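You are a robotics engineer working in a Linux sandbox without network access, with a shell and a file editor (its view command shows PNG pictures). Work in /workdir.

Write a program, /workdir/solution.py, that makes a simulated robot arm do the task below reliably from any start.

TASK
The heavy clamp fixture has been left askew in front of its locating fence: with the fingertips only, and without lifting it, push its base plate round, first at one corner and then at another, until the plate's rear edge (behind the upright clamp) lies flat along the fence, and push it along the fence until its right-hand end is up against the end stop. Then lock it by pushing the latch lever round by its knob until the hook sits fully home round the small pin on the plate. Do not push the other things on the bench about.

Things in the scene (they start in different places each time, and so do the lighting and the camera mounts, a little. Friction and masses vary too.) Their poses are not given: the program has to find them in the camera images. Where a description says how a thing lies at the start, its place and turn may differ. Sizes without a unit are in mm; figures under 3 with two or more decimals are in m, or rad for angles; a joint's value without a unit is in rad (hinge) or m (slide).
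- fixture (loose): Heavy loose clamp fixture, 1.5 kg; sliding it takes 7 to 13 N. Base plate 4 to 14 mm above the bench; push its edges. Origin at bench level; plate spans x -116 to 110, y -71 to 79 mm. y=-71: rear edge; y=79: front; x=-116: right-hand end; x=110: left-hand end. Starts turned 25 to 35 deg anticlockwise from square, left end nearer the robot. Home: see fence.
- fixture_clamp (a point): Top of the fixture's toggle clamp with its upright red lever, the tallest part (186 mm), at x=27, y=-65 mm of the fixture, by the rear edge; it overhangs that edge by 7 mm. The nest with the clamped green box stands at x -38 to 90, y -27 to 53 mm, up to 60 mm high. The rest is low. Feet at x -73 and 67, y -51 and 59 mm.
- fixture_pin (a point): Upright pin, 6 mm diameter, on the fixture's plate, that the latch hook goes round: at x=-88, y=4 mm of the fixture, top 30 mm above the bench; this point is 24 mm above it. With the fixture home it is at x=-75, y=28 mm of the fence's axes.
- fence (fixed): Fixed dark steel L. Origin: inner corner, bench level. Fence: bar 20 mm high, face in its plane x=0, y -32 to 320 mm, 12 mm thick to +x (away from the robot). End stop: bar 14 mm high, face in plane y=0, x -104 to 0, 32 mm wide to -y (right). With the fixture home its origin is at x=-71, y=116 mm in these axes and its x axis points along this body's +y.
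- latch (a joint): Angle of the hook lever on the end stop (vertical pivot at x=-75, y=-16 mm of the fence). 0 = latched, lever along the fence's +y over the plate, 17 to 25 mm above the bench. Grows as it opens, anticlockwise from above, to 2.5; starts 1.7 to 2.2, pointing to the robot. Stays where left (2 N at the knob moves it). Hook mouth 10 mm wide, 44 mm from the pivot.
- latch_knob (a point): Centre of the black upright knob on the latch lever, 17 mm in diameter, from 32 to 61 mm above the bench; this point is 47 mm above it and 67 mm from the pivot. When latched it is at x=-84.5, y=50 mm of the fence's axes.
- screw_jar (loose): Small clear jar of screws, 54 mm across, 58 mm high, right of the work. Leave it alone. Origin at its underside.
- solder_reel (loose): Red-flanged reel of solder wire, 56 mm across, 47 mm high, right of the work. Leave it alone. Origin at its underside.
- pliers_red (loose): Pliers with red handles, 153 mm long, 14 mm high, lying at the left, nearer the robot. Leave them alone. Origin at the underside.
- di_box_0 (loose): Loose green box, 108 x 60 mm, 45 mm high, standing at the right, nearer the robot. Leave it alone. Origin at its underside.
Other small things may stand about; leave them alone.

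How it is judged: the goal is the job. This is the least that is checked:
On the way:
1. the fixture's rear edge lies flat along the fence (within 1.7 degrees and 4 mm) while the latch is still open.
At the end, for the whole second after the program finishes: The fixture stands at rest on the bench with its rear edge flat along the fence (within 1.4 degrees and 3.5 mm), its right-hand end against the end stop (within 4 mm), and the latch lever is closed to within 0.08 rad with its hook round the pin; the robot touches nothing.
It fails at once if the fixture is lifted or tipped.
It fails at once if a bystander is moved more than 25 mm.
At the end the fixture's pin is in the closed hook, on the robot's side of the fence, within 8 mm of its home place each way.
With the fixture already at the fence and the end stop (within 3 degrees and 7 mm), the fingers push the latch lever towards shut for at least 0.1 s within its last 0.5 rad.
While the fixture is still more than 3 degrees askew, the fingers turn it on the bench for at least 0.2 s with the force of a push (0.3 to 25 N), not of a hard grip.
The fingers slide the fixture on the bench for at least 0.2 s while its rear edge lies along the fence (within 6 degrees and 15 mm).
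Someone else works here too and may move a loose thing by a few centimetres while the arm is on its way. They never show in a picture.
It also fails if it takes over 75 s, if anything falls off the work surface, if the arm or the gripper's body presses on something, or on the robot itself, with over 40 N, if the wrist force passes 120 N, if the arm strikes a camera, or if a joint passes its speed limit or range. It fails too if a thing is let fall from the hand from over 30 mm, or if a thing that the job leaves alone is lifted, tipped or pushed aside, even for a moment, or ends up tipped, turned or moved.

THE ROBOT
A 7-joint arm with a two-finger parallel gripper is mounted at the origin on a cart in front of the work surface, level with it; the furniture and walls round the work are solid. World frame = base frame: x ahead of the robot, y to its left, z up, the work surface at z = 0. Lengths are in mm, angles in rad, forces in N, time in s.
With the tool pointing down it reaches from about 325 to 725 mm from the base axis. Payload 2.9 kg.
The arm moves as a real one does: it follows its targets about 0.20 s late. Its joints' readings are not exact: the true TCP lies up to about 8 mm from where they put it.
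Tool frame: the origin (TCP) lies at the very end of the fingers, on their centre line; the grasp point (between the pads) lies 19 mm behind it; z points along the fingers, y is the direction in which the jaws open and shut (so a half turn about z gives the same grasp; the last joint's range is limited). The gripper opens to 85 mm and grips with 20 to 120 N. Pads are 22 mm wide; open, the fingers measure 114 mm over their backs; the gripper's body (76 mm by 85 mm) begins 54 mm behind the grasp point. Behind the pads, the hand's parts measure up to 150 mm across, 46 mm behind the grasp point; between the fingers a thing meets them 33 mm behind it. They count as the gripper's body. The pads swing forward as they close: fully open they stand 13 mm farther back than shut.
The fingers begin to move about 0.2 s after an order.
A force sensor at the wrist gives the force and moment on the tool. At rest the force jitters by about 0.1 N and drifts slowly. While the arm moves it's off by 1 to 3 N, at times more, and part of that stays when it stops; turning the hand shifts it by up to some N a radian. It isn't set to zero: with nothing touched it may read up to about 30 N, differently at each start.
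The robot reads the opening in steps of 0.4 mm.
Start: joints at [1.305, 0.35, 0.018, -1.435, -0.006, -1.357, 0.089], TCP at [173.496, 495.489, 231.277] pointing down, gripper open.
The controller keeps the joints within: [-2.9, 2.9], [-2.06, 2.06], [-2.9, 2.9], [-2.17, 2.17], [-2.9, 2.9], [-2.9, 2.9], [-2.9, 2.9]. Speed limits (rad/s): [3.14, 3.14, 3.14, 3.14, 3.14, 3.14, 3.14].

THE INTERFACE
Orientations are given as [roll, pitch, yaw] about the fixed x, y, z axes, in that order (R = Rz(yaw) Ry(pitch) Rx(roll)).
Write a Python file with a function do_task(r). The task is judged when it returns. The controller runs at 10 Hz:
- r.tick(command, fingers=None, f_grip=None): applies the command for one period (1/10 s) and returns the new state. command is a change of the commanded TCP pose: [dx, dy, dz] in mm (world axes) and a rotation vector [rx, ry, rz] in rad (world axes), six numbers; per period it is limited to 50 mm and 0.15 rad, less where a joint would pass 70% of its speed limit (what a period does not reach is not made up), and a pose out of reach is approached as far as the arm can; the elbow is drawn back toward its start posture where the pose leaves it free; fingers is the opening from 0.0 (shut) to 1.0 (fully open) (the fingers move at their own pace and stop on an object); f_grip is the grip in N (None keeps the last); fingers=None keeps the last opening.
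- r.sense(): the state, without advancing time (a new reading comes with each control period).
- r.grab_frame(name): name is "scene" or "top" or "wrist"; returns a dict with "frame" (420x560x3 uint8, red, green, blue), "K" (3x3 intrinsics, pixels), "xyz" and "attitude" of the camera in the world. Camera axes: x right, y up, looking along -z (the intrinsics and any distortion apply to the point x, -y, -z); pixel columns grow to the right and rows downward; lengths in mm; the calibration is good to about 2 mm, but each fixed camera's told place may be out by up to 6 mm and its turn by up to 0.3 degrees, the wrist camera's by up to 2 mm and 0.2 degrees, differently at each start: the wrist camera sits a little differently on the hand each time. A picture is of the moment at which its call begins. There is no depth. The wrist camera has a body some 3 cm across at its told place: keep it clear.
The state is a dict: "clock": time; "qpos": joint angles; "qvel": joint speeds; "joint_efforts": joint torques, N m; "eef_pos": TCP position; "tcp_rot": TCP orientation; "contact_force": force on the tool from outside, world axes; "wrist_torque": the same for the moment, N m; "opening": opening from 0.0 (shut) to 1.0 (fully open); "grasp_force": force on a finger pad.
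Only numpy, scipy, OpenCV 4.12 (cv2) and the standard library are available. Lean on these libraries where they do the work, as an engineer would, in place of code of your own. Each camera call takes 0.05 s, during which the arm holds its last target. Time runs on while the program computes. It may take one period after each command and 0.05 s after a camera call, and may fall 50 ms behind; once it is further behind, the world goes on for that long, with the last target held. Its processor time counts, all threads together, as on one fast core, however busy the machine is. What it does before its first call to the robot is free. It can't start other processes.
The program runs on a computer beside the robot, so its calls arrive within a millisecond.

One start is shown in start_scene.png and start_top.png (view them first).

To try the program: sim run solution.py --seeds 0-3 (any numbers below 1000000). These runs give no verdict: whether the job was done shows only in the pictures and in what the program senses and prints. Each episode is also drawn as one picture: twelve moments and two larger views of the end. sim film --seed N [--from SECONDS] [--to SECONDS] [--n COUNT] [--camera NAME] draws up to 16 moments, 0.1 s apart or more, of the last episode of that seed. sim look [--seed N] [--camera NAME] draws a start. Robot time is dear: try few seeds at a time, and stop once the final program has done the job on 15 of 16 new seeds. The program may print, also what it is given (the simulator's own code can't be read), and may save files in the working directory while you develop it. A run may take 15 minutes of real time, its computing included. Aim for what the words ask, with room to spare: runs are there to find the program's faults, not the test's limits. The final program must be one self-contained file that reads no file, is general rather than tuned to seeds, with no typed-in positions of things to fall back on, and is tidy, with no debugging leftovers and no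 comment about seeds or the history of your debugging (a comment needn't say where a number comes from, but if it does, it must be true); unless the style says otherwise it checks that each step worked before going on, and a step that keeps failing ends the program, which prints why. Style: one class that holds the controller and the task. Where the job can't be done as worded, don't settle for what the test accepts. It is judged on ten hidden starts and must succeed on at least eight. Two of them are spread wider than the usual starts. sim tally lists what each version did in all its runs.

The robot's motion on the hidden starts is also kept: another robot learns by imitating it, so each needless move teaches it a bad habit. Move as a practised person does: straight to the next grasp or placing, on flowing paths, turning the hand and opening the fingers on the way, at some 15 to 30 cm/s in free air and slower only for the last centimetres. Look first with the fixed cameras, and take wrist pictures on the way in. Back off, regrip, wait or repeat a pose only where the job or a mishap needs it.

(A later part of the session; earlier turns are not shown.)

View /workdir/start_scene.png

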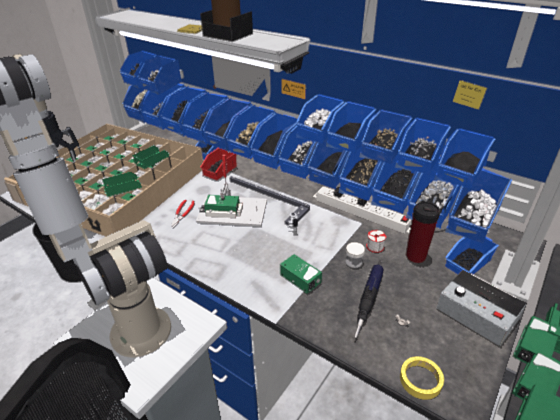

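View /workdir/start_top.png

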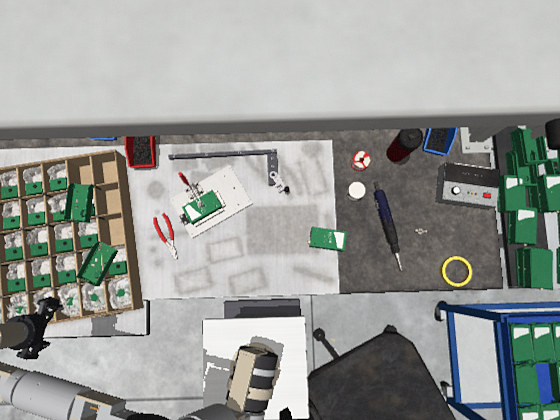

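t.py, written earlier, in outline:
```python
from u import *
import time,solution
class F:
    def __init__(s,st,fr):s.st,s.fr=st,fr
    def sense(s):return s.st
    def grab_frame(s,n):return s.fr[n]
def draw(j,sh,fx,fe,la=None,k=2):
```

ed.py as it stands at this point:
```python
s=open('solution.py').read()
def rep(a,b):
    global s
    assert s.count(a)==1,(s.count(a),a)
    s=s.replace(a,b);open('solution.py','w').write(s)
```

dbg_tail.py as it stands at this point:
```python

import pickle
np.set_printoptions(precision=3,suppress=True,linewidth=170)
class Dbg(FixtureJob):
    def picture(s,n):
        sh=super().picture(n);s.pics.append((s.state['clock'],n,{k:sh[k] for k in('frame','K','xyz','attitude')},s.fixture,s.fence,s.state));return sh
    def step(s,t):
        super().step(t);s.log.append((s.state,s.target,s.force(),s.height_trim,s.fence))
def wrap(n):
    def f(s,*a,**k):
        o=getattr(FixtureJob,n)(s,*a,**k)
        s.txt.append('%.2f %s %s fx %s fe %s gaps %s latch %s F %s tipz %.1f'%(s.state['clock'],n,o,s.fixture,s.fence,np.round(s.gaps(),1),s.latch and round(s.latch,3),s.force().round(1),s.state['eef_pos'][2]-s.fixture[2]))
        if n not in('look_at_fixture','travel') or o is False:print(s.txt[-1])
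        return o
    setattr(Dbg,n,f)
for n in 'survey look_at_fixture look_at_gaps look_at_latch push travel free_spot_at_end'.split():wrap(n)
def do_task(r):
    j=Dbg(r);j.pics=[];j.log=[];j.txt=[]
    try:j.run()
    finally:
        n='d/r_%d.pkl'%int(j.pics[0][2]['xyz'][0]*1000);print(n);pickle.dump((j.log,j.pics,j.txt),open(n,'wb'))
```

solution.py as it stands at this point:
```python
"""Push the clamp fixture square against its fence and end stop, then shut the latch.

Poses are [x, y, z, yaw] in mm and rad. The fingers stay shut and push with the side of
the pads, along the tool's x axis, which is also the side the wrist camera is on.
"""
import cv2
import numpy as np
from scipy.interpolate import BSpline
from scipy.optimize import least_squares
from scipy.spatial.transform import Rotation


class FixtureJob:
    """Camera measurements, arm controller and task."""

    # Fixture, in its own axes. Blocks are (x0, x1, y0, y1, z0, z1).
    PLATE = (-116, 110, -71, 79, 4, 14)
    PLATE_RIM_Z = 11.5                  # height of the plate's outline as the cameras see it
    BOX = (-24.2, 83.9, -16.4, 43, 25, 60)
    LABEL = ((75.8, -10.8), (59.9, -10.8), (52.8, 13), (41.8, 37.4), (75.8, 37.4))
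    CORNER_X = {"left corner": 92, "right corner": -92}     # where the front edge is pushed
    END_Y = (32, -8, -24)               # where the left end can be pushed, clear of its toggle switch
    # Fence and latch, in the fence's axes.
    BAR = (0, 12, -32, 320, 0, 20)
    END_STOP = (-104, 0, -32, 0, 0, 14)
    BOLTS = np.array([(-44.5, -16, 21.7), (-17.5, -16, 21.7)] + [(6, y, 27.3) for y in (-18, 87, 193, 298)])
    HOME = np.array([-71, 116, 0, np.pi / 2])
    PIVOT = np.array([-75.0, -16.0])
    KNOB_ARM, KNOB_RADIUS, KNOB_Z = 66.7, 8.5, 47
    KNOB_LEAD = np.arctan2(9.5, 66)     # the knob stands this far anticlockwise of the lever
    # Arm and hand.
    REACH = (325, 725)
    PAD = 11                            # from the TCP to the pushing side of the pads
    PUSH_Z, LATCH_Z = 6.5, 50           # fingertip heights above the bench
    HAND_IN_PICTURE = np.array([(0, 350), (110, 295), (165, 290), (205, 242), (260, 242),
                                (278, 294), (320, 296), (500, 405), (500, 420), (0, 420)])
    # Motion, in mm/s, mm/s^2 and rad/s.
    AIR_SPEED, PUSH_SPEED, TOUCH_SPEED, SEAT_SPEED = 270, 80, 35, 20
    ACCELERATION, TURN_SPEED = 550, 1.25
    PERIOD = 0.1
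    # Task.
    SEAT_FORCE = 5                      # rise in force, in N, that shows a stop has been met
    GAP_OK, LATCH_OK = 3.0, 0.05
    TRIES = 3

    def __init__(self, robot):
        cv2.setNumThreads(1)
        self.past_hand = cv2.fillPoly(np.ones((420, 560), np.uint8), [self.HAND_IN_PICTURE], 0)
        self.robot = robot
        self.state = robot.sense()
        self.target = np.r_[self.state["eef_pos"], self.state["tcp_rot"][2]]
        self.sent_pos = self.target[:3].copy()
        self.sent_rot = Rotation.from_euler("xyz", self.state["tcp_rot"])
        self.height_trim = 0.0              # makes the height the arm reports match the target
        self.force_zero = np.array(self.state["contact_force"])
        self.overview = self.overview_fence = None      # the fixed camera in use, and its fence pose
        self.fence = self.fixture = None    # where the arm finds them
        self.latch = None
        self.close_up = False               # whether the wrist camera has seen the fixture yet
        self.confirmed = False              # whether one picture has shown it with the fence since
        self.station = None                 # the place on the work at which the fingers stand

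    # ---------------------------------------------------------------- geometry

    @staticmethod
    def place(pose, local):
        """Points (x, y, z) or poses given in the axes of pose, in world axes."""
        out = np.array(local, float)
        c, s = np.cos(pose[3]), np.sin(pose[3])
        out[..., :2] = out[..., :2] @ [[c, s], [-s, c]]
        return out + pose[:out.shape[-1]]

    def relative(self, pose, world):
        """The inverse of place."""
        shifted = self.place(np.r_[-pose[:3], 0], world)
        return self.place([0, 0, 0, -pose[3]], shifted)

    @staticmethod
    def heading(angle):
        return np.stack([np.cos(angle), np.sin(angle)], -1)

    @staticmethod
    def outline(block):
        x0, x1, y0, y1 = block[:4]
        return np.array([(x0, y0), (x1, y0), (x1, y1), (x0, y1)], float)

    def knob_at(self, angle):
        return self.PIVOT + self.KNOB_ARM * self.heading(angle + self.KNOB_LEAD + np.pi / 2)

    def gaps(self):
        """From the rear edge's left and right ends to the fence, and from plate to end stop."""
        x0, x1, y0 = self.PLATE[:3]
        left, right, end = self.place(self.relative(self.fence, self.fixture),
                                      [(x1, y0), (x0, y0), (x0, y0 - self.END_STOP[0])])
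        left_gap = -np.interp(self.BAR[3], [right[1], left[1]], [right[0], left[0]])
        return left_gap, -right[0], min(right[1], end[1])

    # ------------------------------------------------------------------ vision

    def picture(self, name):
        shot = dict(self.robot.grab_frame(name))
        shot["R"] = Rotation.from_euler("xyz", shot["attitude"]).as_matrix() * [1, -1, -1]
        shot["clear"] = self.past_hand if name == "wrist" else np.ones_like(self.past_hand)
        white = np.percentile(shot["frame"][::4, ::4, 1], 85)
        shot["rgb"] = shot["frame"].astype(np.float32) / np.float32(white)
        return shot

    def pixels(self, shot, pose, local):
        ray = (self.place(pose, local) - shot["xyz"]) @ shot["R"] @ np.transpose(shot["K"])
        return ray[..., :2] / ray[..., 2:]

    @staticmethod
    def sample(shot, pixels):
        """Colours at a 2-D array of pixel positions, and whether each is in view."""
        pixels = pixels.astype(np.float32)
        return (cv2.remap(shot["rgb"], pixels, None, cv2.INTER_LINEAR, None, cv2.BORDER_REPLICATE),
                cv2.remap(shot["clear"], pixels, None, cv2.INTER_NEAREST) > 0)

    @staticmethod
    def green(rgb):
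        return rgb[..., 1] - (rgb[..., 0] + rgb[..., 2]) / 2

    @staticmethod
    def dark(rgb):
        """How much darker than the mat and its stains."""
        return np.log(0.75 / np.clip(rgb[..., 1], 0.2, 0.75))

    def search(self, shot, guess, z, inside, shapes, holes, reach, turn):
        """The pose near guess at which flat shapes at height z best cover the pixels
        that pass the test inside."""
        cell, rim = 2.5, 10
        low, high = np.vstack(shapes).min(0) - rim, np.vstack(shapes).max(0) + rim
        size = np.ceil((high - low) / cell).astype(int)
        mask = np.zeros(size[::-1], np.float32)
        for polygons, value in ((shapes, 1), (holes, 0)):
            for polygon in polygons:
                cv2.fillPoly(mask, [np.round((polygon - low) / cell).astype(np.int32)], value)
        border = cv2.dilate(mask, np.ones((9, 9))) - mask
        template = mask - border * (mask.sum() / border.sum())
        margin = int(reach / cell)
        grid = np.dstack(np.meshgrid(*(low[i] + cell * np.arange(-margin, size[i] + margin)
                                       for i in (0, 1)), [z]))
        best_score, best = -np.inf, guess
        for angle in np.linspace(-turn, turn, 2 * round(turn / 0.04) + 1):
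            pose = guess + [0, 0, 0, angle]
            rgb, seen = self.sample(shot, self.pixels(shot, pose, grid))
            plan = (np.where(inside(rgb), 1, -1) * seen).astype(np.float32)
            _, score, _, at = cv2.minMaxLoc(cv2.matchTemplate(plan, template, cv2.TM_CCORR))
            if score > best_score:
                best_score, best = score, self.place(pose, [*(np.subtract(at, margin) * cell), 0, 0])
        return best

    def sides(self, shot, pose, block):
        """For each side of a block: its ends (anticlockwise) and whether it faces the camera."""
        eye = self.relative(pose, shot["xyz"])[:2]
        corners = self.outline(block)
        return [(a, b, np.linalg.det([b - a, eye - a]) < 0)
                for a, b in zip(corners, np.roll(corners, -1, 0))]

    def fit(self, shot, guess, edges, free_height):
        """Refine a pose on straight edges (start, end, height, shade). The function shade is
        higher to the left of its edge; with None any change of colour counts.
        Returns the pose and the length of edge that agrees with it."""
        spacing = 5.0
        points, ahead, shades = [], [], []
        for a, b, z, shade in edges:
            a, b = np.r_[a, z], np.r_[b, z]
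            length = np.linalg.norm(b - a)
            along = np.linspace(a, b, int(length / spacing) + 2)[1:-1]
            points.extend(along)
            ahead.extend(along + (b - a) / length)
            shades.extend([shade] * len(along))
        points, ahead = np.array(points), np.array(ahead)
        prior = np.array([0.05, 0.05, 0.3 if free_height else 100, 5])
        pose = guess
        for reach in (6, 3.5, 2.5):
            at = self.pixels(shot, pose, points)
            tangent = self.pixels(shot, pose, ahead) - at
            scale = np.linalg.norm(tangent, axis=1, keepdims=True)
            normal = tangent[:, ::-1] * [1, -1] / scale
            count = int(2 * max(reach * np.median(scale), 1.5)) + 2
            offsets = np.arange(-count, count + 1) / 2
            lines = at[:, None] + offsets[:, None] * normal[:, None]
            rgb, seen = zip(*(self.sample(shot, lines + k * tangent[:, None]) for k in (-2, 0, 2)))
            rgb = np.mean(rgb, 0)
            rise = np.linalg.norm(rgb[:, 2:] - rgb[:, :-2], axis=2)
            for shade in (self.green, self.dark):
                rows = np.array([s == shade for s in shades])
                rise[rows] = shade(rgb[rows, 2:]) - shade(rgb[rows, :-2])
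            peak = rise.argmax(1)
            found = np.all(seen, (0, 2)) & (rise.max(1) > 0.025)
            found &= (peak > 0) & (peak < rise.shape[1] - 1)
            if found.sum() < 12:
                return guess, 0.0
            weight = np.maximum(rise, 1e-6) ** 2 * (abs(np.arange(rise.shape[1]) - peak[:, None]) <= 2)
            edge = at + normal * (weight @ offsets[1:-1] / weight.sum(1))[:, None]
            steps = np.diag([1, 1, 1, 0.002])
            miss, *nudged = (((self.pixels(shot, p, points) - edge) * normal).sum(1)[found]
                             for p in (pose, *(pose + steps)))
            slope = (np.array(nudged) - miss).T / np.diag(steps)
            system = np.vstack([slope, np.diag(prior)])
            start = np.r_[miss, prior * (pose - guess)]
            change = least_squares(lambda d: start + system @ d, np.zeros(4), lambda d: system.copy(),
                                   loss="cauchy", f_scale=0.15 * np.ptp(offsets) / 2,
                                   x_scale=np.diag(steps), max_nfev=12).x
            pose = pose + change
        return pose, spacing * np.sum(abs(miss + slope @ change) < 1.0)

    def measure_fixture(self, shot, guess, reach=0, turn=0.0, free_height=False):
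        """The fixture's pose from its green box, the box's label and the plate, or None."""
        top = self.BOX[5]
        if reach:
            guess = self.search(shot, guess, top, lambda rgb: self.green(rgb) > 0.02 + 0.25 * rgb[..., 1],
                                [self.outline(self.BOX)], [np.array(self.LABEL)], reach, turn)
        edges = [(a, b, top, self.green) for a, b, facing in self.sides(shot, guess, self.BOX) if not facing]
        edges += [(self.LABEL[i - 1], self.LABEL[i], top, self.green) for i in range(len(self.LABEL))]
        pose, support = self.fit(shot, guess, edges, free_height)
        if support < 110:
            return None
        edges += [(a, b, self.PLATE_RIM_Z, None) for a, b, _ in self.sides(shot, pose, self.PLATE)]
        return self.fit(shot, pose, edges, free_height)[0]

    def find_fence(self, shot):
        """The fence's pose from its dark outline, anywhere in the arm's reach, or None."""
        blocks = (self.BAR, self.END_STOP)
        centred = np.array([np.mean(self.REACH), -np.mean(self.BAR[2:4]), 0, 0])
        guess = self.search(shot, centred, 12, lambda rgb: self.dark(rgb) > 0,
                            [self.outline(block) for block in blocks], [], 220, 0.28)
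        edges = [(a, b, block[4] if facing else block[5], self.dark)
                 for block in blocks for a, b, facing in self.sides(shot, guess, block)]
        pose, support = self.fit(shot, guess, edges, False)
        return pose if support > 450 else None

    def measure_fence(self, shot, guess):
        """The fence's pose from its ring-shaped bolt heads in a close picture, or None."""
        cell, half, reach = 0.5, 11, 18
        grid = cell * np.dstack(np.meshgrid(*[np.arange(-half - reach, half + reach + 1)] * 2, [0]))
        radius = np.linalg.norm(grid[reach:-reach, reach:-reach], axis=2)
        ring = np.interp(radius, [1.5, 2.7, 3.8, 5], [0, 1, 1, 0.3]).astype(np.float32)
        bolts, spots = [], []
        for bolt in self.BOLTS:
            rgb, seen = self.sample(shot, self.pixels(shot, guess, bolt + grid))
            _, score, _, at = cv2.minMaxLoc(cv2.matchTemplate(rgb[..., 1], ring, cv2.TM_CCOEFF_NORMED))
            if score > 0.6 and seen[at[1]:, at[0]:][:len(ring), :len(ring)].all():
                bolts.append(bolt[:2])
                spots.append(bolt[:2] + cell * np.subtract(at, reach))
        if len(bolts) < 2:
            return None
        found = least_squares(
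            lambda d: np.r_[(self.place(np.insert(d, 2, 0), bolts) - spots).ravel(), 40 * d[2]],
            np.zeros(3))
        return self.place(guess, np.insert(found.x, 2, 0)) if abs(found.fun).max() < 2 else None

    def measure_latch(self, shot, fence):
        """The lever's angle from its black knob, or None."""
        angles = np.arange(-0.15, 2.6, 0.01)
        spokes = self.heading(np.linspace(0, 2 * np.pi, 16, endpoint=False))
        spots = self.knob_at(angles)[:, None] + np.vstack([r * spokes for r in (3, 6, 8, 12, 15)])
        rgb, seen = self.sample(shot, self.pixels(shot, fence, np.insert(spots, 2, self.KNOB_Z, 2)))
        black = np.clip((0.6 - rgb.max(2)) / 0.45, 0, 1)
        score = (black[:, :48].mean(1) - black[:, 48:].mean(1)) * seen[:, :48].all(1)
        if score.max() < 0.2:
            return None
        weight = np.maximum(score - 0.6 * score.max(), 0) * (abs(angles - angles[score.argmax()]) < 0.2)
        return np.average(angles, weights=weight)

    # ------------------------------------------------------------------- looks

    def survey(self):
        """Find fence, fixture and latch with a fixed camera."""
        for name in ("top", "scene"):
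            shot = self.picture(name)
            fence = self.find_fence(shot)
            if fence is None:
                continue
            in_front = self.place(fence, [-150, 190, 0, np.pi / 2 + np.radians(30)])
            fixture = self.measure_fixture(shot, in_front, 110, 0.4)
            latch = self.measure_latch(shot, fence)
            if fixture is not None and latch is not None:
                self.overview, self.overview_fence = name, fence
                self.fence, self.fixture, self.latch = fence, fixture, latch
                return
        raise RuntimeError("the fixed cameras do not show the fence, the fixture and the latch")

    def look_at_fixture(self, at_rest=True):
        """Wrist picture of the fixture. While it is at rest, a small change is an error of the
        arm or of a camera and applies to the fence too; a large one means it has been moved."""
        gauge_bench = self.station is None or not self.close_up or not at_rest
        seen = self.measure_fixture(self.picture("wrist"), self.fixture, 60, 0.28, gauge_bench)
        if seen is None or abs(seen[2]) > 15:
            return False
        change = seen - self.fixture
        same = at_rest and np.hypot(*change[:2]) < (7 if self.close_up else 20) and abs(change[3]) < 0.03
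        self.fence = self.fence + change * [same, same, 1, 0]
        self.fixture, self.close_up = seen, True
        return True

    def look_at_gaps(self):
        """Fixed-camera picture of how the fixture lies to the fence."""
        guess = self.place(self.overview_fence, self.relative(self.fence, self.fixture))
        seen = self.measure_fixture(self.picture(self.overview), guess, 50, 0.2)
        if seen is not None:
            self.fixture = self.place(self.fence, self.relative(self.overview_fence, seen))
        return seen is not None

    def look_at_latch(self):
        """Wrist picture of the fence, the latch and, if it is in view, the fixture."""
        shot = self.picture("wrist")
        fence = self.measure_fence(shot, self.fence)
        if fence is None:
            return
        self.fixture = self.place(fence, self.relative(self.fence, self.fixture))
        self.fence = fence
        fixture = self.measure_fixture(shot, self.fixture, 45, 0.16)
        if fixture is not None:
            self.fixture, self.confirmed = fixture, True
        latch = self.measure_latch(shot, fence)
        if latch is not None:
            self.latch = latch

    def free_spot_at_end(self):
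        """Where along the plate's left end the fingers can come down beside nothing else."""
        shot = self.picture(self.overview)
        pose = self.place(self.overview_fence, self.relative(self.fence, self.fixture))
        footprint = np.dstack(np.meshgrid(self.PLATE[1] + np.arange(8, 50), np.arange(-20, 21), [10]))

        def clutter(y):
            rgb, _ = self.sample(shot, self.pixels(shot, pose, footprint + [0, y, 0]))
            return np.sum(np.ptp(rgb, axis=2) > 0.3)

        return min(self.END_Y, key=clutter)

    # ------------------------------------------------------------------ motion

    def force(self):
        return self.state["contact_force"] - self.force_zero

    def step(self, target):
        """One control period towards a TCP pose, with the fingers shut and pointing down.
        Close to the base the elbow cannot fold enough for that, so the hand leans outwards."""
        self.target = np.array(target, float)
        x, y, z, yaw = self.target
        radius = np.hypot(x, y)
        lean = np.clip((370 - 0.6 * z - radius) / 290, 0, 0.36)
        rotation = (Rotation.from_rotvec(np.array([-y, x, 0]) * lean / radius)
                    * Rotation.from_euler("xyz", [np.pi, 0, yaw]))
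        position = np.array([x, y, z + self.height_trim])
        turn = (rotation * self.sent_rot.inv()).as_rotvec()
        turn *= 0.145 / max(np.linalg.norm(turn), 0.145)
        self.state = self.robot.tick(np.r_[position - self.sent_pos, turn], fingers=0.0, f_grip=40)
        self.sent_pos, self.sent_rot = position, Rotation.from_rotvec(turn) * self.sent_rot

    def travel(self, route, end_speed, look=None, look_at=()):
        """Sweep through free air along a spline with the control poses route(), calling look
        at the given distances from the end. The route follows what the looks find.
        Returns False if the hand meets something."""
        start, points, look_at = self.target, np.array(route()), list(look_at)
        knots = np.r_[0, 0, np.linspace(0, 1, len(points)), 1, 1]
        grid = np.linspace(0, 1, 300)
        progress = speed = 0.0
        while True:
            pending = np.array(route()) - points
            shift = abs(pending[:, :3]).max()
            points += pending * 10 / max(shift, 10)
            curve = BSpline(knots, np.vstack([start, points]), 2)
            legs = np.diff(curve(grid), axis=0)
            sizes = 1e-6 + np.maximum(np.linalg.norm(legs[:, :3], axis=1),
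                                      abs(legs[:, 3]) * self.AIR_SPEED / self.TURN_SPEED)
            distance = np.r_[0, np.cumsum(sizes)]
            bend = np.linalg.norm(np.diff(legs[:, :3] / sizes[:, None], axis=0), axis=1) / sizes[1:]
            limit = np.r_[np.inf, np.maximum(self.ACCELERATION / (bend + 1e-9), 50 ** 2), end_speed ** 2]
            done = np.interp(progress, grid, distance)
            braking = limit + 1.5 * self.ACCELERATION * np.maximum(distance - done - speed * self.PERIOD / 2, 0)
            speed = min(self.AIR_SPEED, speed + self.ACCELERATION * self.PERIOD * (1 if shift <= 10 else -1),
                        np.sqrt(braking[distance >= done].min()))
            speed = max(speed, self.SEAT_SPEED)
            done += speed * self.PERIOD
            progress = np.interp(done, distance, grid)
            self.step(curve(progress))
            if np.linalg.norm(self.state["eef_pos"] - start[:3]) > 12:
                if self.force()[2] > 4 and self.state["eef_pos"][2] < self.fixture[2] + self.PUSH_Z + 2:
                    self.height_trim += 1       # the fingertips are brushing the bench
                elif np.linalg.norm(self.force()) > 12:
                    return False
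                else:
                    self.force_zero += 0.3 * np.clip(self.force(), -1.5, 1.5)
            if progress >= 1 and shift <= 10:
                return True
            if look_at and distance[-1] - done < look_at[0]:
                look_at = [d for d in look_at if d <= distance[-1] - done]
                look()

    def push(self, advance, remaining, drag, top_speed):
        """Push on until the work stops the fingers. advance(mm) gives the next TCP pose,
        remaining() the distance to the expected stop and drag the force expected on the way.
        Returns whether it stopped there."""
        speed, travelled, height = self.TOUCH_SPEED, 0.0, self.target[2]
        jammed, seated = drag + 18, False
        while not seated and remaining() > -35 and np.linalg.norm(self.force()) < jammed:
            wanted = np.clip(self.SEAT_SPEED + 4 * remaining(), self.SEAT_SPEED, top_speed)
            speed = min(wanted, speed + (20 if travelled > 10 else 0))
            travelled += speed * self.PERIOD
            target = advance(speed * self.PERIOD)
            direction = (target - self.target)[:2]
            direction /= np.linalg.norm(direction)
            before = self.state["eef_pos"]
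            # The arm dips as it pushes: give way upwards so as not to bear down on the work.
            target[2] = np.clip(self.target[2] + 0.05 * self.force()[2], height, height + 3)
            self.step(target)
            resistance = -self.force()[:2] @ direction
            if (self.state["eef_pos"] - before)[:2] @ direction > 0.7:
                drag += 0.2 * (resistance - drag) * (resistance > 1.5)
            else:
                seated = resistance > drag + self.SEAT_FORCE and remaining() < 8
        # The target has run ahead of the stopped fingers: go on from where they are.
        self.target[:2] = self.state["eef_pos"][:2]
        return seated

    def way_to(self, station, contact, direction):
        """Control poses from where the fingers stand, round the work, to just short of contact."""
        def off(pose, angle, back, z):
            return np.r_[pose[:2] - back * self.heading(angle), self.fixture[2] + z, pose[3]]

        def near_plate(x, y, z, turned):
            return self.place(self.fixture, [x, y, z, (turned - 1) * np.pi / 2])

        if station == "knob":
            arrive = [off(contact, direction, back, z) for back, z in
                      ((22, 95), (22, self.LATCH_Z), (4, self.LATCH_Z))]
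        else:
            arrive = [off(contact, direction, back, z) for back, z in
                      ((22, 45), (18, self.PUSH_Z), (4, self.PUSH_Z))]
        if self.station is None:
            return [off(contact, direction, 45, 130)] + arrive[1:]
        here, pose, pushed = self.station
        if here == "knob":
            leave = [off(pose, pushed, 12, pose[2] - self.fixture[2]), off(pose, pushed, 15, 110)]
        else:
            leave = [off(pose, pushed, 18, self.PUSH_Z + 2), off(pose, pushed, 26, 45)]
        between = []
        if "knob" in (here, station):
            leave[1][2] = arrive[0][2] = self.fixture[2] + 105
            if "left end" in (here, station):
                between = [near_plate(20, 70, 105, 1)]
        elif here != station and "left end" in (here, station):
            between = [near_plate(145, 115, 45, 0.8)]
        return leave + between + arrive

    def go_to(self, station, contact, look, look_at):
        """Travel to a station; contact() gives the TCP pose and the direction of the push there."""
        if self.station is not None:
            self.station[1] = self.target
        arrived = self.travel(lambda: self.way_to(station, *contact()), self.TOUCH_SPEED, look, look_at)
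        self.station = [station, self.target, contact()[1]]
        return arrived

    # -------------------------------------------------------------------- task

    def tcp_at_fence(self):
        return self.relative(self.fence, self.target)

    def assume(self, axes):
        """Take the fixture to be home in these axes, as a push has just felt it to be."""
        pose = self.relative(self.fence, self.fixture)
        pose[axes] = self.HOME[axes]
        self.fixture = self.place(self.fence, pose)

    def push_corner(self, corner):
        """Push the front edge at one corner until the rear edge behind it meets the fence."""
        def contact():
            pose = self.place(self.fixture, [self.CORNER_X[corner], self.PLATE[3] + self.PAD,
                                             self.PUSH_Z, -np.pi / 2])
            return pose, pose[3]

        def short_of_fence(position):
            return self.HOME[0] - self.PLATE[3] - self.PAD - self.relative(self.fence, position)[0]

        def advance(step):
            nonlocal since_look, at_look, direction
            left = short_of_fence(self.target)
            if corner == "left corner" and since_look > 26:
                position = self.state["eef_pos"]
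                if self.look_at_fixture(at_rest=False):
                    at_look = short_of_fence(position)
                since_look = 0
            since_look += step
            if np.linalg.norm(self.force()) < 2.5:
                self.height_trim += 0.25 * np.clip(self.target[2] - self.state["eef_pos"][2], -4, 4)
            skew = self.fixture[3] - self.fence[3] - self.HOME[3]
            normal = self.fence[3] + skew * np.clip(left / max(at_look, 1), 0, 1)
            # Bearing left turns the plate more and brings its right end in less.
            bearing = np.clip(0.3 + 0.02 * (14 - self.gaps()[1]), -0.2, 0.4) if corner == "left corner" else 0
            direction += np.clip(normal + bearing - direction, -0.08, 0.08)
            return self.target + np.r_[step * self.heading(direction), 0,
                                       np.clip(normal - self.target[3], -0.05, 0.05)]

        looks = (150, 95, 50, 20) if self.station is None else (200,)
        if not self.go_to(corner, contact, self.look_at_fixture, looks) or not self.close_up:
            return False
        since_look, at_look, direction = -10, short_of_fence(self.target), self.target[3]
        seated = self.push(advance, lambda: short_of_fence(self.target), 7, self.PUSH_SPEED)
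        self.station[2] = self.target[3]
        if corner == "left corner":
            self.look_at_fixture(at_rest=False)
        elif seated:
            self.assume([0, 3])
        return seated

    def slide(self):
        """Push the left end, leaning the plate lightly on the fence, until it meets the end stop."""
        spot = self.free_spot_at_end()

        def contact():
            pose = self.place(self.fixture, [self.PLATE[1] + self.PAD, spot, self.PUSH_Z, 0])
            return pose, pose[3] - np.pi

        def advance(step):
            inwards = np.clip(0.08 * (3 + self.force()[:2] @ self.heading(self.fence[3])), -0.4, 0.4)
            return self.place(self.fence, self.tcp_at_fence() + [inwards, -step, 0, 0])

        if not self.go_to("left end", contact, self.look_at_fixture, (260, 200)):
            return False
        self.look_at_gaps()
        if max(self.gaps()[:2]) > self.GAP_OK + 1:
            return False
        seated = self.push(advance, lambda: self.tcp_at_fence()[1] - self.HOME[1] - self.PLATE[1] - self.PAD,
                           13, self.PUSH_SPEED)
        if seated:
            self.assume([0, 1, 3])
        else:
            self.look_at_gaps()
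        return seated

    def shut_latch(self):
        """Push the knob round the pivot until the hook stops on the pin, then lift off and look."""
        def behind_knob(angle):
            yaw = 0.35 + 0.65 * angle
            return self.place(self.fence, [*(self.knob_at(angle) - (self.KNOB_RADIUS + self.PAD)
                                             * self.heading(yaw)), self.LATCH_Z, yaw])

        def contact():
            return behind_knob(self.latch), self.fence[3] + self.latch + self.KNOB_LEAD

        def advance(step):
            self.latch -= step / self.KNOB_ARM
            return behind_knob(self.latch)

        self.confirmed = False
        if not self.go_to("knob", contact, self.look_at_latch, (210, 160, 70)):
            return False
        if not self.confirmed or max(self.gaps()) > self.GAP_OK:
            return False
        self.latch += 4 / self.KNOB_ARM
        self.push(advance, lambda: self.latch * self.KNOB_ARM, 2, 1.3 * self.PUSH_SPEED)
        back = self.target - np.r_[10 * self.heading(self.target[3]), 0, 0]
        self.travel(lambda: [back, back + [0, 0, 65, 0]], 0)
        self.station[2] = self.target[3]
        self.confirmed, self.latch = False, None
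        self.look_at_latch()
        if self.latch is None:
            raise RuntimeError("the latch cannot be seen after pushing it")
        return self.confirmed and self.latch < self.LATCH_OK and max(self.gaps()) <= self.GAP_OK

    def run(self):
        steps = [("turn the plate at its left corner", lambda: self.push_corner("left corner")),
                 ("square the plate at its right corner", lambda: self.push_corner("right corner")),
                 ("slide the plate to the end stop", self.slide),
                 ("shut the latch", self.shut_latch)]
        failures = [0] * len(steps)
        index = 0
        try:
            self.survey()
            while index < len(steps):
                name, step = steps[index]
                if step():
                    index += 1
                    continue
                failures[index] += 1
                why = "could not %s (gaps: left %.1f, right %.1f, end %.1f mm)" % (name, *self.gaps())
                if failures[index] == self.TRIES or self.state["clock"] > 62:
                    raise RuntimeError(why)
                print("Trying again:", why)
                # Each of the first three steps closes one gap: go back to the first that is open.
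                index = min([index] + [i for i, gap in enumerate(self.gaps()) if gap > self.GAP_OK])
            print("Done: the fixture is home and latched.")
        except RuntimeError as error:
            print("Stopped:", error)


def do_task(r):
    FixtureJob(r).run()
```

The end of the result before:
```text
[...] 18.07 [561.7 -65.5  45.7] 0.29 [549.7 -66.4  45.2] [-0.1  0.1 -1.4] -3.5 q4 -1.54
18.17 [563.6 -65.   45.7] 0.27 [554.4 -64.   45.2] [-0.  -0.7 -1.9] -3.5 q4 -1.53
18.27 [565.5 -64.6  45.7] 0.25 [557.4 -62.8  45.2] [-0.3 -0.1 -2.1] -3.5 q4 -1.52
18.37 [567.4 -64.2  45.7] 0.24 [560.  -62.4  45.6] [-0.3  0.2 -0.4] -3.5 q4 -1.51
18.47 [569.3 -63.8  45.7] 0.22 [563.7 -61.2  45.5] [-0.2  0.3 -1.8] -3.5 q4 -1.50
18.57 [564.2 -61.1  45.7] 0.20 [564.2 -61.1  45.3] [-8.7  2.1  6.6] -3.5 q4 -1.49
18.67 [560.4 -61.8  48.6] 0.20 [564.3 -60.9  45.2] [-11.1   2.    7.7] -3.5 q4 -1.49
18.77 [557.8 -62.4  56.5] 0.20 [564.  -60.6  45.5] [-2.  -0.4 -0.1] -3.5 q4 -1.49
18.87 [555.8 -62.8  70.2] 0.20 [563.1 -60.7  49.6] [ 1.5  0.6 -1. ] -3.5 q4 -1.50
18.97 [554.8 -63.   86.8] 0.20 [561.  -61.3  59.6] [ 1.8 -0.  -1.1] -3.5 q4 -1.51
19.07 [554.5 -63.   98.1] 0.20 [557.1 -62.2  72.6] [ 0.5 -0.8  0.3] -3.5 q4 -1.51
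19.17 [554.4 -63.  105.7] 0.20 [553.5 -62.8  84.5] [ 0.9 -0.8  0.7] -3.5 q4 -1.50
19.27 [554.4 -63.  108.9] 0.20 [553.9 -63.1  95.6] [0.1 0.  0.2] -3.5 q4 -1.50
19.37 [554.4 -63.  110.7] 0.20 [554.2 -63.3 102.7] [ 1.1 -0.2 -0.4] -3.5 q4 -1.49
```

```bash
cd /workdir; cat > v.py <<'E'
from t import *
import sys
o=[]
for p in sys.argv[2:]:
  log,pics,txt=pickle.load(open(p,'rb'))
  for i in eval(sys.argv[1]):
    t,n,f,fx,fe,st=pics[i];j=solution.FixtureJob(F(st,{n:f}));j.fixture,j.fence=fx,fe
    j.look_at_latch();o.append(draw(j,j.picture(n),j.fixture,j.fence,j.latch,1.5));print(t,j.confirmed,np.round(j.gaps(),1),j.latch)
cv2.imwrite('a.png',np.vstack([np.hstack(o[i:i+2]) for i in range(0,len(o),2)]))
E
python3 v.py '[-4,-3,-2,-1]' d/r_276596.pkl
```

View /workdir/a.png

```text
14.9167 True [-1.1 -0.3 -3. ] None
15.1667 True [-0.6 -0.9 -2.5] None
15.6167 False [-0.6 -0.9 -2.5] None
19.3667 True [-0.9  0.8  0.1] -0.024903920798041577
```

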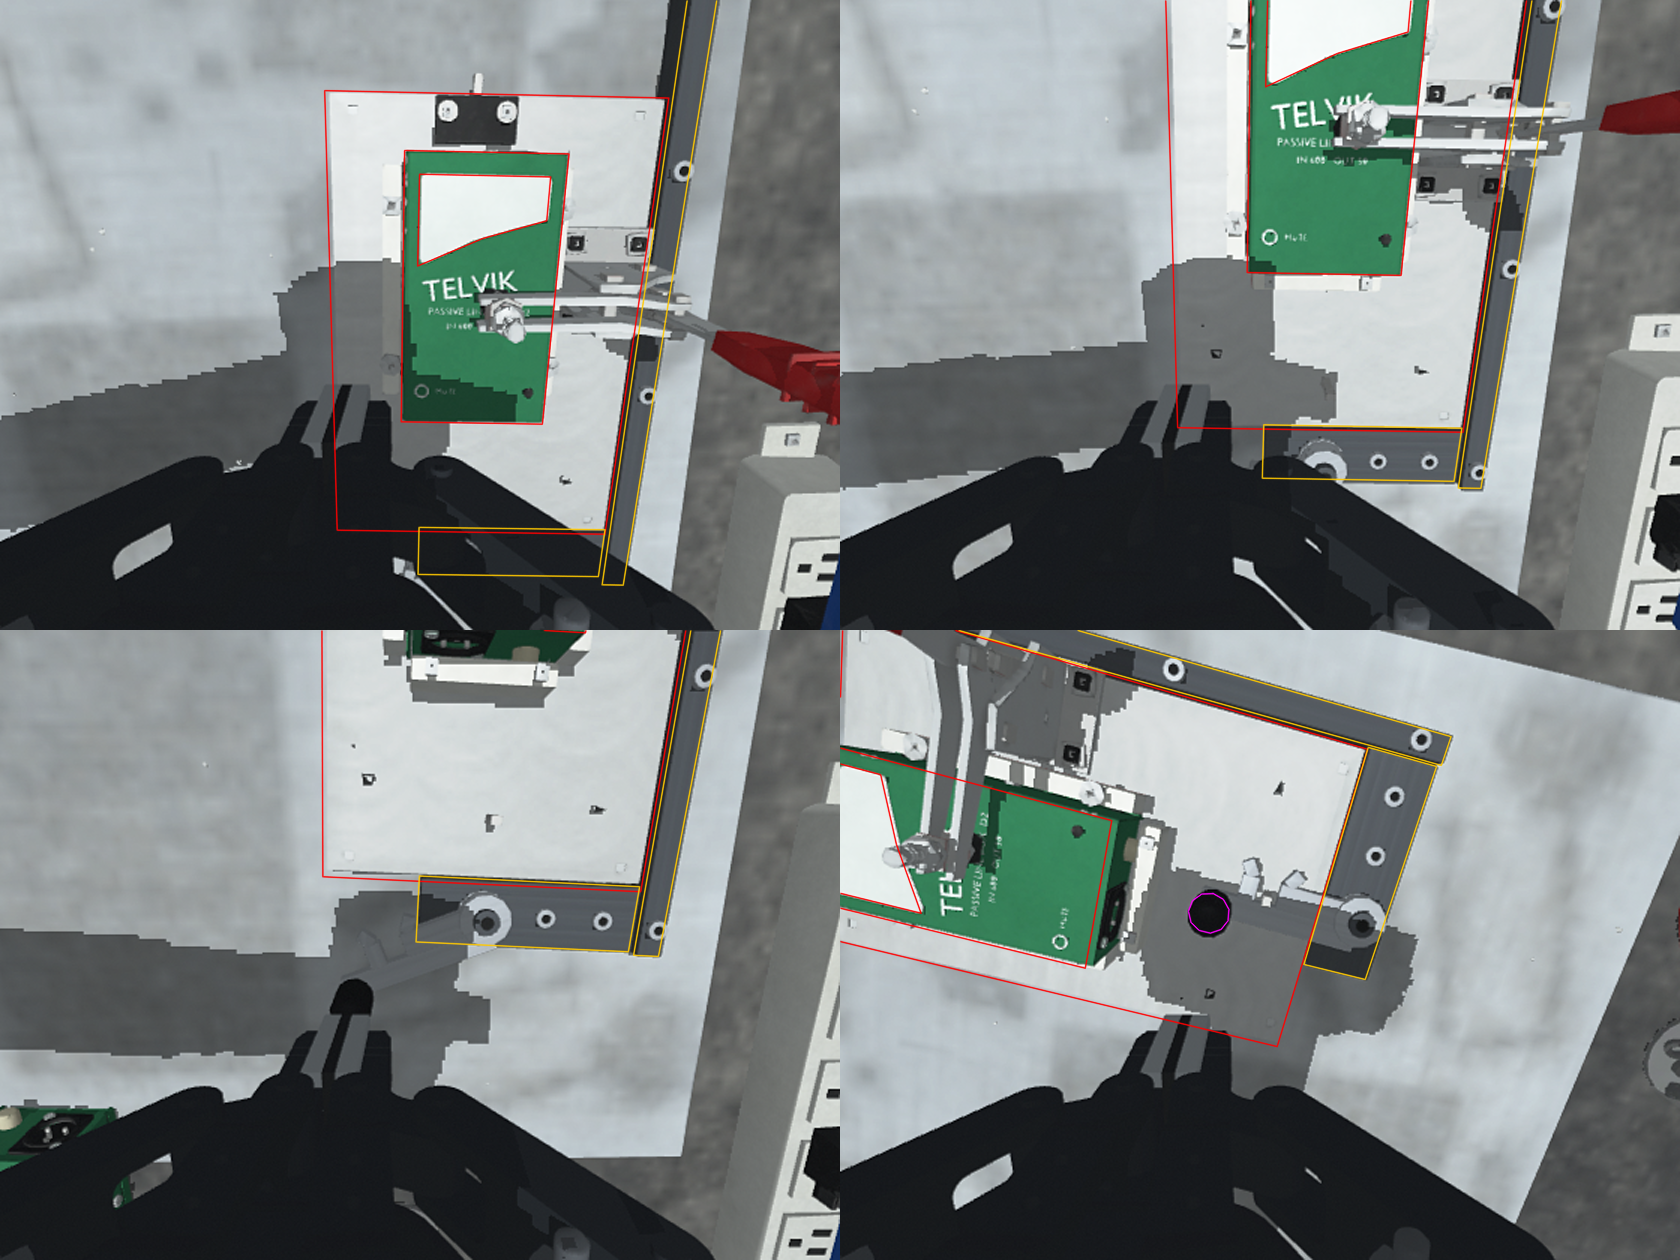

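```bash
cd /workdir; python3 - <<'E'
from ed import rep
rep("(210, 160, 70)","(210, 160, 42)")
rep("+= 0.25 * np.clip","+= 0.2 * np.clip")
E
sed -i "s/('look_at_fixture','travel')/('look_at_fixture','travel','free_spot_at_end')/; s/or o is False:/or o is False or (type(o)==int and o!=32):/" dbg_tail.py
sed 's/    try:j.run()/    try:j.run();touch(j)/' dbg_tail.py > dbg2.py; cat >> dbg2.py <<'E'
def touch(j):
    p=j.place(j.fence,[-185,200,0,0]);j.travel(lambda:[j.place(j.fence,[-200,60,110,0]),p+[0,0,60,0],p+[0,0,10,0]],0)
    for i in range(3):j.step(j.target)
    for i in range(25):
        j.step(j.target-[0,0,1,0])
        if j.force()[2]>4:break
    print('BENCH true-est %.1f'%(j.state['eef_pos'][2]-j.fixture[2]));j.step(j.target+[0,0,8,0])
E
cat solution.py dbg2.py > dev.py; sim run dev.py --seeds 1-6
```

```text
seed 1: ran (24.33 s, 0.08 s of it while the program computed)
  peaks (forces smoothed over 0.04 s; joint_speed as a share of its limit): {'wrist_N': 25.28, 'joint_speed': 0.37}
  printed:
    0.00 survey None fx [512.837  -0.62   -0.      2.136] fe [ 664.08  -161.071   -0.       0.055] gaps [134.1  23.6  51.1] latch 1.973 F [0. 0. 0.] tipz 228.4
    5.93 push True fx [577.857  -6.584  -4.353   1.543] fe [ 664.955 -172.584   -4.353    0.055] gaps [-1.9 16.7 49.1] latch 1.973 F [-14.2   1.4  11.3] tipz 6.6
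    8.93 push True fx [578.358  -6.378  -4.296   1.549] fe [ 665.424 -172.419   -4.296    0.055] gaps [-1.3 15.9 49.5] latch 1.973 F [-14.1  -0.1  10.3] tipz 6.0
    11.88 look_at_gaps True fx [584.791   3.364  -4.3     1.623] fe [ 665.294 -168.349   -4.3      0.055] gaps [-0.2  0.3 59.7] latch 1.973 F [-0.3  0.3  0.6] tipz 9.4
    13.83 push True fx [584.791   3.364  -4.3     1.623] fe [ 665.294 -168.349   -4.3      0.055] gaps [-0.2  0.3 59.7] latch 1.973 F [-3.  11.3 -7.5] tipz 6.6
    15.33 look_at_latch None fx [588.068 -56.397  -4.3     1.625] fe [ 665.294 -168.349   -4.3      0.055] gaps [-0. -0.  0.] latch 1.973 F [-0.1 -0.3 -0.3] tipz 107.4
    15.58 look_at_latch None fx [587.348 -64.898  -4.302   1.617] fe [ 662.44  -174.78    -4.3      0.052] gaps [-2.3 -1.  -2.8] latch 1.973 F [-0.1 -0.  -0.5] tipz 108.8
    16.23 look_at_latch None fx [587.219 -65.912  -4.302   1.617] fe [ 662.323 -175.786   -4.3      0.052] gaps [-2.3 -1.  -2.8] latch 1.992 F [ 0.3  0.5 -0.1] tipz 94.1
    19.08 push True fx [587.219 -65.912  -4.302   1.617] fe [ 662.323 -175.786   -4.3      0.052] gaps [-2.3 -1.  -2.8] latch -0.175 F [-11.3   1.    7.7] tipz 50.5
    19.88 look_at_latch None fx [586.647 -60.817  -4.303   1.61 ] fe [ 663.244 -174.236   -4.3      0.052] gaps [-1.8  1.1  0.3] latch -0.026 F [-0.2  0.3  0.1] tipz 107.2
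    Done: the fixture is home and latched.
    BENCH true-est 2.1
    d/r_276373.pkl
seed 2: ran (22.97 s, 0.07 s of it while the program computed)
  peaks (forces smoothed over 0.04 s; joint_speed as a share of its limit): {'wrist_N': 25.08, 'joint_speed': 0.46}
  printed:
    0.00 survey None fx [463.134  47.014  -0.      1.986] fe [ 596.915 -145.765   -0.      -0.033] gaps [123.9  25.9  69.4] latch 1.824 F [0. 0. 0.] tipz 228.4
    5.37 push True fx [508.523  27.61   -4.614   1.614] fe [ 588.218 -154.405   -4.614   -0.033] gaps [23.4  6.  61.1] latch 1.824 F [-8.9 -1.7  7.9] tipz 5.7
    8.17 push True fx [519.953  27.953  -4.787   1.494] fe [ 588.654 -154.616   -4.787   -0.033] gaps [-0.9  8.8 61.2] latch 1.824 F [-14.1   0.   12. ] tipz 5.5
    9.32 look_at_fixture False fx [523.72   27.827  -4.787   1.537] fe [ 588.654 -154.616   -4.787   -0.033] gaps [ 0.   0.  64.2] latch 1.824 F [ 0.1 -0.1  0.4] tipz 43.1
    9.67 look_at_fixture False fx [523.72   27.827  -4.787   1.537] fe [ 588.654 -154.616   -4.787   -0.033] gaps [ 0.   0.  64.2] latch 1.824 F [-0.3  0.5  0.1] tipz 43.3
    11.12 look_at_gaps True fx [523.883  28.819  -4.787   1.534] fe [ 588.654 -154.616   -4.787   -0.033] gaps [-0.5  0.3 64.9] latch 1.824 F [-0.6  0.2 -0.1] tipz 10.3
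    12.67 push True fx [523.883  28.819  -4.787   1.534] fe [ 588.654 -154.616   -4.787   -0.033] gaps [-0.5  0.3 64.9] latch 1.824 F [-2.2 11.9 -6.2] tipz 4.5
    14.17 look_at_latch None fx [521.574 -36.306  -4.787   1.537] fe [ 588.654 -154.616   -4.787   -0.033] gaps [-0. -0. -0.] latch 1.824 F [ 1.1 -0.1  0.8] tipz 106.7
    14.42 look_at_latch None fx [521.326 -35.385  -4.789   1.523] fe [ 585.855 -152.432   -4.787   -0.046] gaps [-1.3 -1.  -2.2] latch 1.824 F [ 0.1 -0.5 -0.5] tipz 107.5
    15.07 look_at_latch None fx [521.144 -35.382  -4.789   1.523] fe [ 585.686 -152.422   -4.787   -0.046] gaps [-1.3 -1.  -2.2] latch 1.862 F [-0.1 -0.6  0.3] tipz 94.9
    17.82 push True fx [521.144 -35.382  -4.789   1.523] fe [ 585.686 -152.422   -4.787   -0.046] gaps [-1.3 -1.  -2.2] latch -0.17 F [-13.3   2.9   8.7] tipz 49.3
    18.62 look_at_latch None fx [519.043 -32.023  -4.79    1.515] fe [ 584.302 -151.9     -4.787   -0.05 ] gaps [-0.6  0.9  0. ] latch -0.02 F [-0.7 -0.4  0.2] tipz 107.4
    Done: the fixture is home and latched.
    BENCH true-est 2.8
    d/r_262645.pkl
seed 3: ran (23.09 s, 0.09 s of it while the program computed)
  peaks (forces smoothed over 0.04 s; joint_speed as a share of its limit): {'wrist_N': 27.28, 'joint_speed': 0.44}
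  printed:
    0.00 survey None fx [505.291  89.842  -0.      2.061] fe [653.898 -79.403  -0.      0.02 ] gaps [131.6  29.3  53.9] latch 2.021 F [0. 0. 0.] tipz 228.4
    5.29 push True fx [561.068  81.742  -3.757   1.684] fe [653.511 -80.408  -3.757   0.02 ] gaps [28.7  7.7 45.4] latch 2.021 F [-10.9  -2.    7.6] tipz 7.4
    7.99 push True fx [575.263  81.151  -3.732   1.552] fe [653.98  -80.268  -3.732   0.02 ] gaps [ 0.2  9.  44.3] latch 2.021 F [-16.1  -0.6  15.5] tipz 6.1
    9.14 look_at_fixture False fx [579.687  81.241  -3.732   1.591] fe [653.98  -80.268  -3.732   0.02 ] gaps [-0. -0. 47.] latch 2.021 F [ 0.8 -0.3  0. ] tipz 43.3
    10.94 look_at_gaps True fx [577.543  85.222  -3.734   1.588] fe [652.48  -78.664  -3.734   0.02 ] gaps [ 0.3  0.9 49.2] latch 2.021 F [ 0.1 -0.3  0.4] tipz 10.9
    12.49 push True fx [577.543  85.222  -3.734   1.588] fe [652.48  -78.664  -3.734   0.02 ] gaps [ 0.3  0.9 49.2] latch 2.021 F [-2.7 12.  -1.8] tipz 6.2
    13.99 look_at_latch None fx [579.14   35.871  -3.734   1.591] fe [652.48  -78.664  -3.734   0.02 ] gaps [-0. -0.  0.] latch 2.021 F [-0.6  0.6  0.2] tipz 106.6
    14.24 look_at_latch None fx [576.666  34.453  -3.735   1.581] fe [647.815 -78.573  -3.734   0.009] gaps [-0.6 -1.  -2.4] latch 2.021 F [-0.2  0.1 -1.6] tipz 107.1
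    14.89 look_at_latch None fx [576.869  33.839  -3.735   1.578] fe [647.628 -79.431  -3.734   0.005] gaps [-0.6 -1.  -2.4] latch 2.095 F [-0.6 -0.8  0.7] tipz 96.7
    17.74 push True fx [576.869  33.839  -3.735   1.578] fe [647.628 -79.431  -3.734   0.005] gaps [-0.6 -1.  -2.4] latch -0.153 F [-9.2  0.5  6.6] tipz 50.2
    18.54 look_at_latch None fx [576.489  36.354  -3.736   1.572] fe [648.401 -79.898  -3.734   0.008] gaps [-0.7  0.8  0.3] latch -0.023 F [ 0.3 -0.1  0.1] tipz 107.4
    Done: the fixture is home and latched.
    BENCH true-est 1.5
    d/r_277895.pkl
seed 4: ran (23.47 s, 0.07 s of it while the program computed)
  peaks (forces smoothed over 0.04 s; joint_speed as a share of its limit): {'wrist_N': 24.62, 'joint_speed': 0.49}
  printed:
    0.00 survey None fx [499.276  58.244  -0.      1.998] fe [ 632.401 -114.228   -0.      -0.04 ] gaps [126.1  24.3  48.5] latch 2.109 F [0. 0. 0.] tipz 228.4
    5.38 push True fx [555.242  47.615  -6.      1.605] fe [ 637.647 -119.442   -6.      -0.04 ] gaps [26.5  9.6 45.5] latch 2.109 F [-11.7  -0.6   8.2] tipz 7.2
    6.12 look_at_fixture False fx [568.094  45.814  -6.19    1.474] fe [ 637.647 -119.442   -6.19    -0.04 ] gaps [-0.9 11.8 42.5] latch 2.109 F [-0.4  2.3 -0.5] tipz 33.9
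    8.18 push True fx [568.094  45.814  -6.19    1.474] fe [ 637.647 -119.442   -6.19    -0.04 ] gaps [-0.9 11.8 42.5] latch 2.109 F [-13.5  -1.   11.7] tipz 6.1
    11.12 look_at_gaps True fx [573.847  52.825  -6.193   1.525] fe [ 638.396 -116.312   -6.193   -0.04 ] gaps [-0.3  0.9 50. ] latch 2.109 F [-0.  -0.1  0.6] tipz 10.8
    13.07 push True fx [573.847  52.825  -6.193   1.525] fe [ 638.396 -116.312   -6.193   -0.04 ] gaps [-0.3  0.9 50. ] latch 2.109 F [-1.7 12.1  0.2] tipz 3.5
    14.57 look_at_latch None fx [572.138   2.46   -6.193   1.53 ] fe [ 638.396 -116.312   -6.193   -0.04 ] gaps [-0. -0.  0.] latch 2.109 F [0.  0.  0.6] tipz 106.4
    14.82 look_at_latch None fx [569.125  -2.248  -6.195   1.527] fe [ 633.988 -119.481   -6.193   -0.047] gaps [-0.3 -1.  -2.1] latch 2.109 F [ 0.3 -1.2 -0.5] tipz 107.3
    15.47 look_at_latch None fx [568.409  -2.601  -6.195   1.53 ] fe [ 633.677 -119.609   -6.193   -0.044] gaps [-0.3 -1.  -2.1] latch 2.152 F [-0.3  0.4  0.3] tipz 96.7
    18.43 push True fx [568.409  -2.601  -6.195   1.53 ] fe [ 633.677 -119.609   -6.193   -0.044] gaps [-0.3 -1.  -2.1] latch -0.175 F [-14.    3.6  11.1] tipz 50.3
    19.23 look_at_latch None fx [568.971  -0.481  -6.196   1.518] fe [ 634.632 -120.652   -6.193   -0.044] gaps [-1.1  0.9  0.5] latch -0.027 F [-0.3  0.3  0.3] tipz 107.6
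    Done: the fixture is home and latched.
    BENCH true-est 4.0
    d/r_278563.pkl
seed 5: ran (22.56 s, 0.06 s of it while the program computed)
  peaks (forces smoothed over 0.04 s; joint_speed as a share of its limit): {'wrist_N': 27.13, 'joint_speed': 0.58}
  printed:
    0.00 survey None fx [527.085  19.379  -0.      2.005] fe [ 669.023 -150.345   -0.      -0.025] gaps [131.2  31.1  47.5] latch 1.722 F [0. 0. 0.] tipz 228.4
    5.46 push True fx [585.913   3.549  -5.429   1.634] fe [ 670.26  -154.84    -5.429   -0.025] gaps [27.2  7.3 37.8] latch 1.722 F [-13.4  -1.3   9.8] tipz 7.3
    6.21 look_at_fixture False fx [598.273   1.953  -5.641   1.516] fe [ 670.26  -154.84    -5.641   -0.025] gaps [ 1.5  8.4 36.9] latch 1.722 F [ 0.1  1.  -0.2] tipz 33.9
    8.06 push True fx [598.273   1.953  -5.641   1.516] fe [ 670.26  -154.84    -5.641   -0.025] gaps [ 1.5  8.4 36.9] latch 1.722 F [-11.6   0.6  11.7] tipz 6.1
    9.21 look_at_fixture False fx [603.111   1.833  -5.641   1.546] fe [ 670.26  -154.84    -5.641   -0.025] gaps [ 0.  0. 39.] latch 1.722 F [-0.7  0.1 -0.6] tipz 43.1
    11.01 look_at_gaps True fx [600.008   6.632  -5.643   1.554] fe [ 668.861 -152.438   -5.643   -0.025] gaps [ 2.6  0.8 41.1] latch 1.722 F [ 0.  -0.3  0.2] tipz 10.4
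    12.56 push True fx [600.008   6.632  -5.643   1.554] fe [ 668.861 -152.438   -5.643   -0.025] gaps [ 2.6  0.8 41.1] latch 1.722 F [-0.2 11.1 -1.7] tipz 5.4
    14.06 look_at_latch None fx [600.75  -34.719  -5.643   1.546] fe [ 668.861 -152.438   -5.643   -0.025] gaps [0. 0. 0.] latch 1.722 F [-0.6 -0.2 -1.4] tipz 106.4
    14.31 look_at_latch None fx [598.186 -37.853  -5.644   1.55 ] fe [ 665.669 -153.358   -5.643   -0.025] gaps [-0.3 -1.1 -2.3] latch 1.722 F [0.7 0.2 0.3] tipz 107.9
    14.96 look_at_latch None fx [598.298 -38.868  -5.644   1.55 ] fe [ 665.807 -154.357   -5.643   -0.024] gaps [-0.3 -1.1 -2.3] latch 1.737 F [-0.1 -0.5  0. ] tipz 91.0
    17.51 push True fx [598.298 -38.868  -5.644   1.55 ] fe [ 665.807 -154.357   -5.643   -0.024] gaps [-0.3 -1.1 -2.3] latch -0.163 F [-12.3   2.4   7.9] tipz 49.3
    18.31 look_at_latch None fx [598.781 -37.759  -5.645   1.539] fe [ 667.122 -156.403   -5.643   -0.025] gaps [-0.3  1.   0.5] latch -0.023 F [-0.4  0.4 -0.1] tipz 107.4
    Done: the fixture is home and latched.
    BENCH true-est 3.3
    d/r_252982.pkl
seed 6: ran (23.77 s, 0.07 s of it while the program computed)
  peaks (forces smoothed over 0.04 s; joint_speed as a share of its limit): {'wrist_N': 22.93, 'joint_speed': 0.43}
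  printed:
    0.00 survey None fx [500.911  34.828  -0.      2.066] fe [ 637.438 -147.901   -0.      -0.005] gaps [127.7  19.5  64.5] latch 2.016 F [0. 0. 0.] tipz 228.4
    5.47 push True fx [543.468  34.693  -3.025   1.631] fe [ 635.713 -151.908   -3.025   -0.005] gaps [29.3 14.8 68.3] latch 2.016 F [-9.4  2.4  7.6] tipz 7.2
    8.28 push True fx [558.547  32.913  -3.189   1.491] fe [ 636.514 -151.842   -3.189   -0.005] gaps [-0.2 16.7 63.4] latch 2.016 F [-11.5  -0.2   9.1] tipz 6.0
    11.22 look_at_gaps True fx [565.998  43.613  -3.192   1.569] fe [ 636.349 -147.308   -3.192   -0.005] gaps [ 0.5 -0.  74.5] latch 2.016 F [ 0.3 -0.1 -0.1] tipz 10.8
    13.18 push True fx [565.998  43.613  -3.192   1.569] fe [ 636.349 -147.308   -3.192   -0.005] gaps [ 0.5 -0.  74.5] latch 2.016 F [-4.4 11.3  0.2] tipz 6.6
    14.68 look_at_latch None fx [563.477 -35.659  -3.193   1.554] fe [ 632.303 -149.741   -3.192   -0.012] gaps [-1.3 -0.3 -3.1] latch 2.016 F [ 0.5 -0.8 -0. ] tipz 106.9
    14.93 look_at_latch None fx [563.674 -34.718  -3.195   1.552] fe [ 631.6   -149.404   -3.192   -0.014] gaps [-1.9 -1.  -2.6] latch 2.016 F [-0.9  0.2  0. ] tipz 108.5
    15.57 look_at_latch None fx [563.485 -35.222  -3.195   1.553] fe [ 631.424 -149.899   -3.192   -0.014] gaps [-1.9 -1.  -2.6] latch 2.062 F [-0.7 -0.8  0.1] tipz 96.4
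    18.43 push True fx [563.485 -35.222  -3.195   1.553] fe [ 631.424 -149.899   -3.192   -0.014] gaps [-1.9 -1.  -2.6] latch -0.16 F [-10.3   1.9   8. ] tipz 50.3
    19.23 look_at_latch None fx [562.267 -33.209  -3.196   1.547] fe [ 631.41  -150.899   -3.192   -0.014] gaps [-1.3  1.   0. ] latch -0.025 F [ 0.1 -0.2 -0.5] tipz 107.5
    Done: the fixture is home and latched.
    BENCH true-est 1.0
    d/r_260762.pkl
seed 1 drawn, picture: /workdir/pics/film_26_1.png
seed 2 drawn, picture: /workdir/pics/film_26_2.png
seed 3 drawn, picture: /workdir/pics/film_26_3.png
seed 4 drawn, picture: /workdir/pics/film_26_4.png
seed 5 drawn, picture: /workdir/pics/film_26_5.png
seed 6 drawn, picture: /workdir/pics/film_26_6.png
6 run
```

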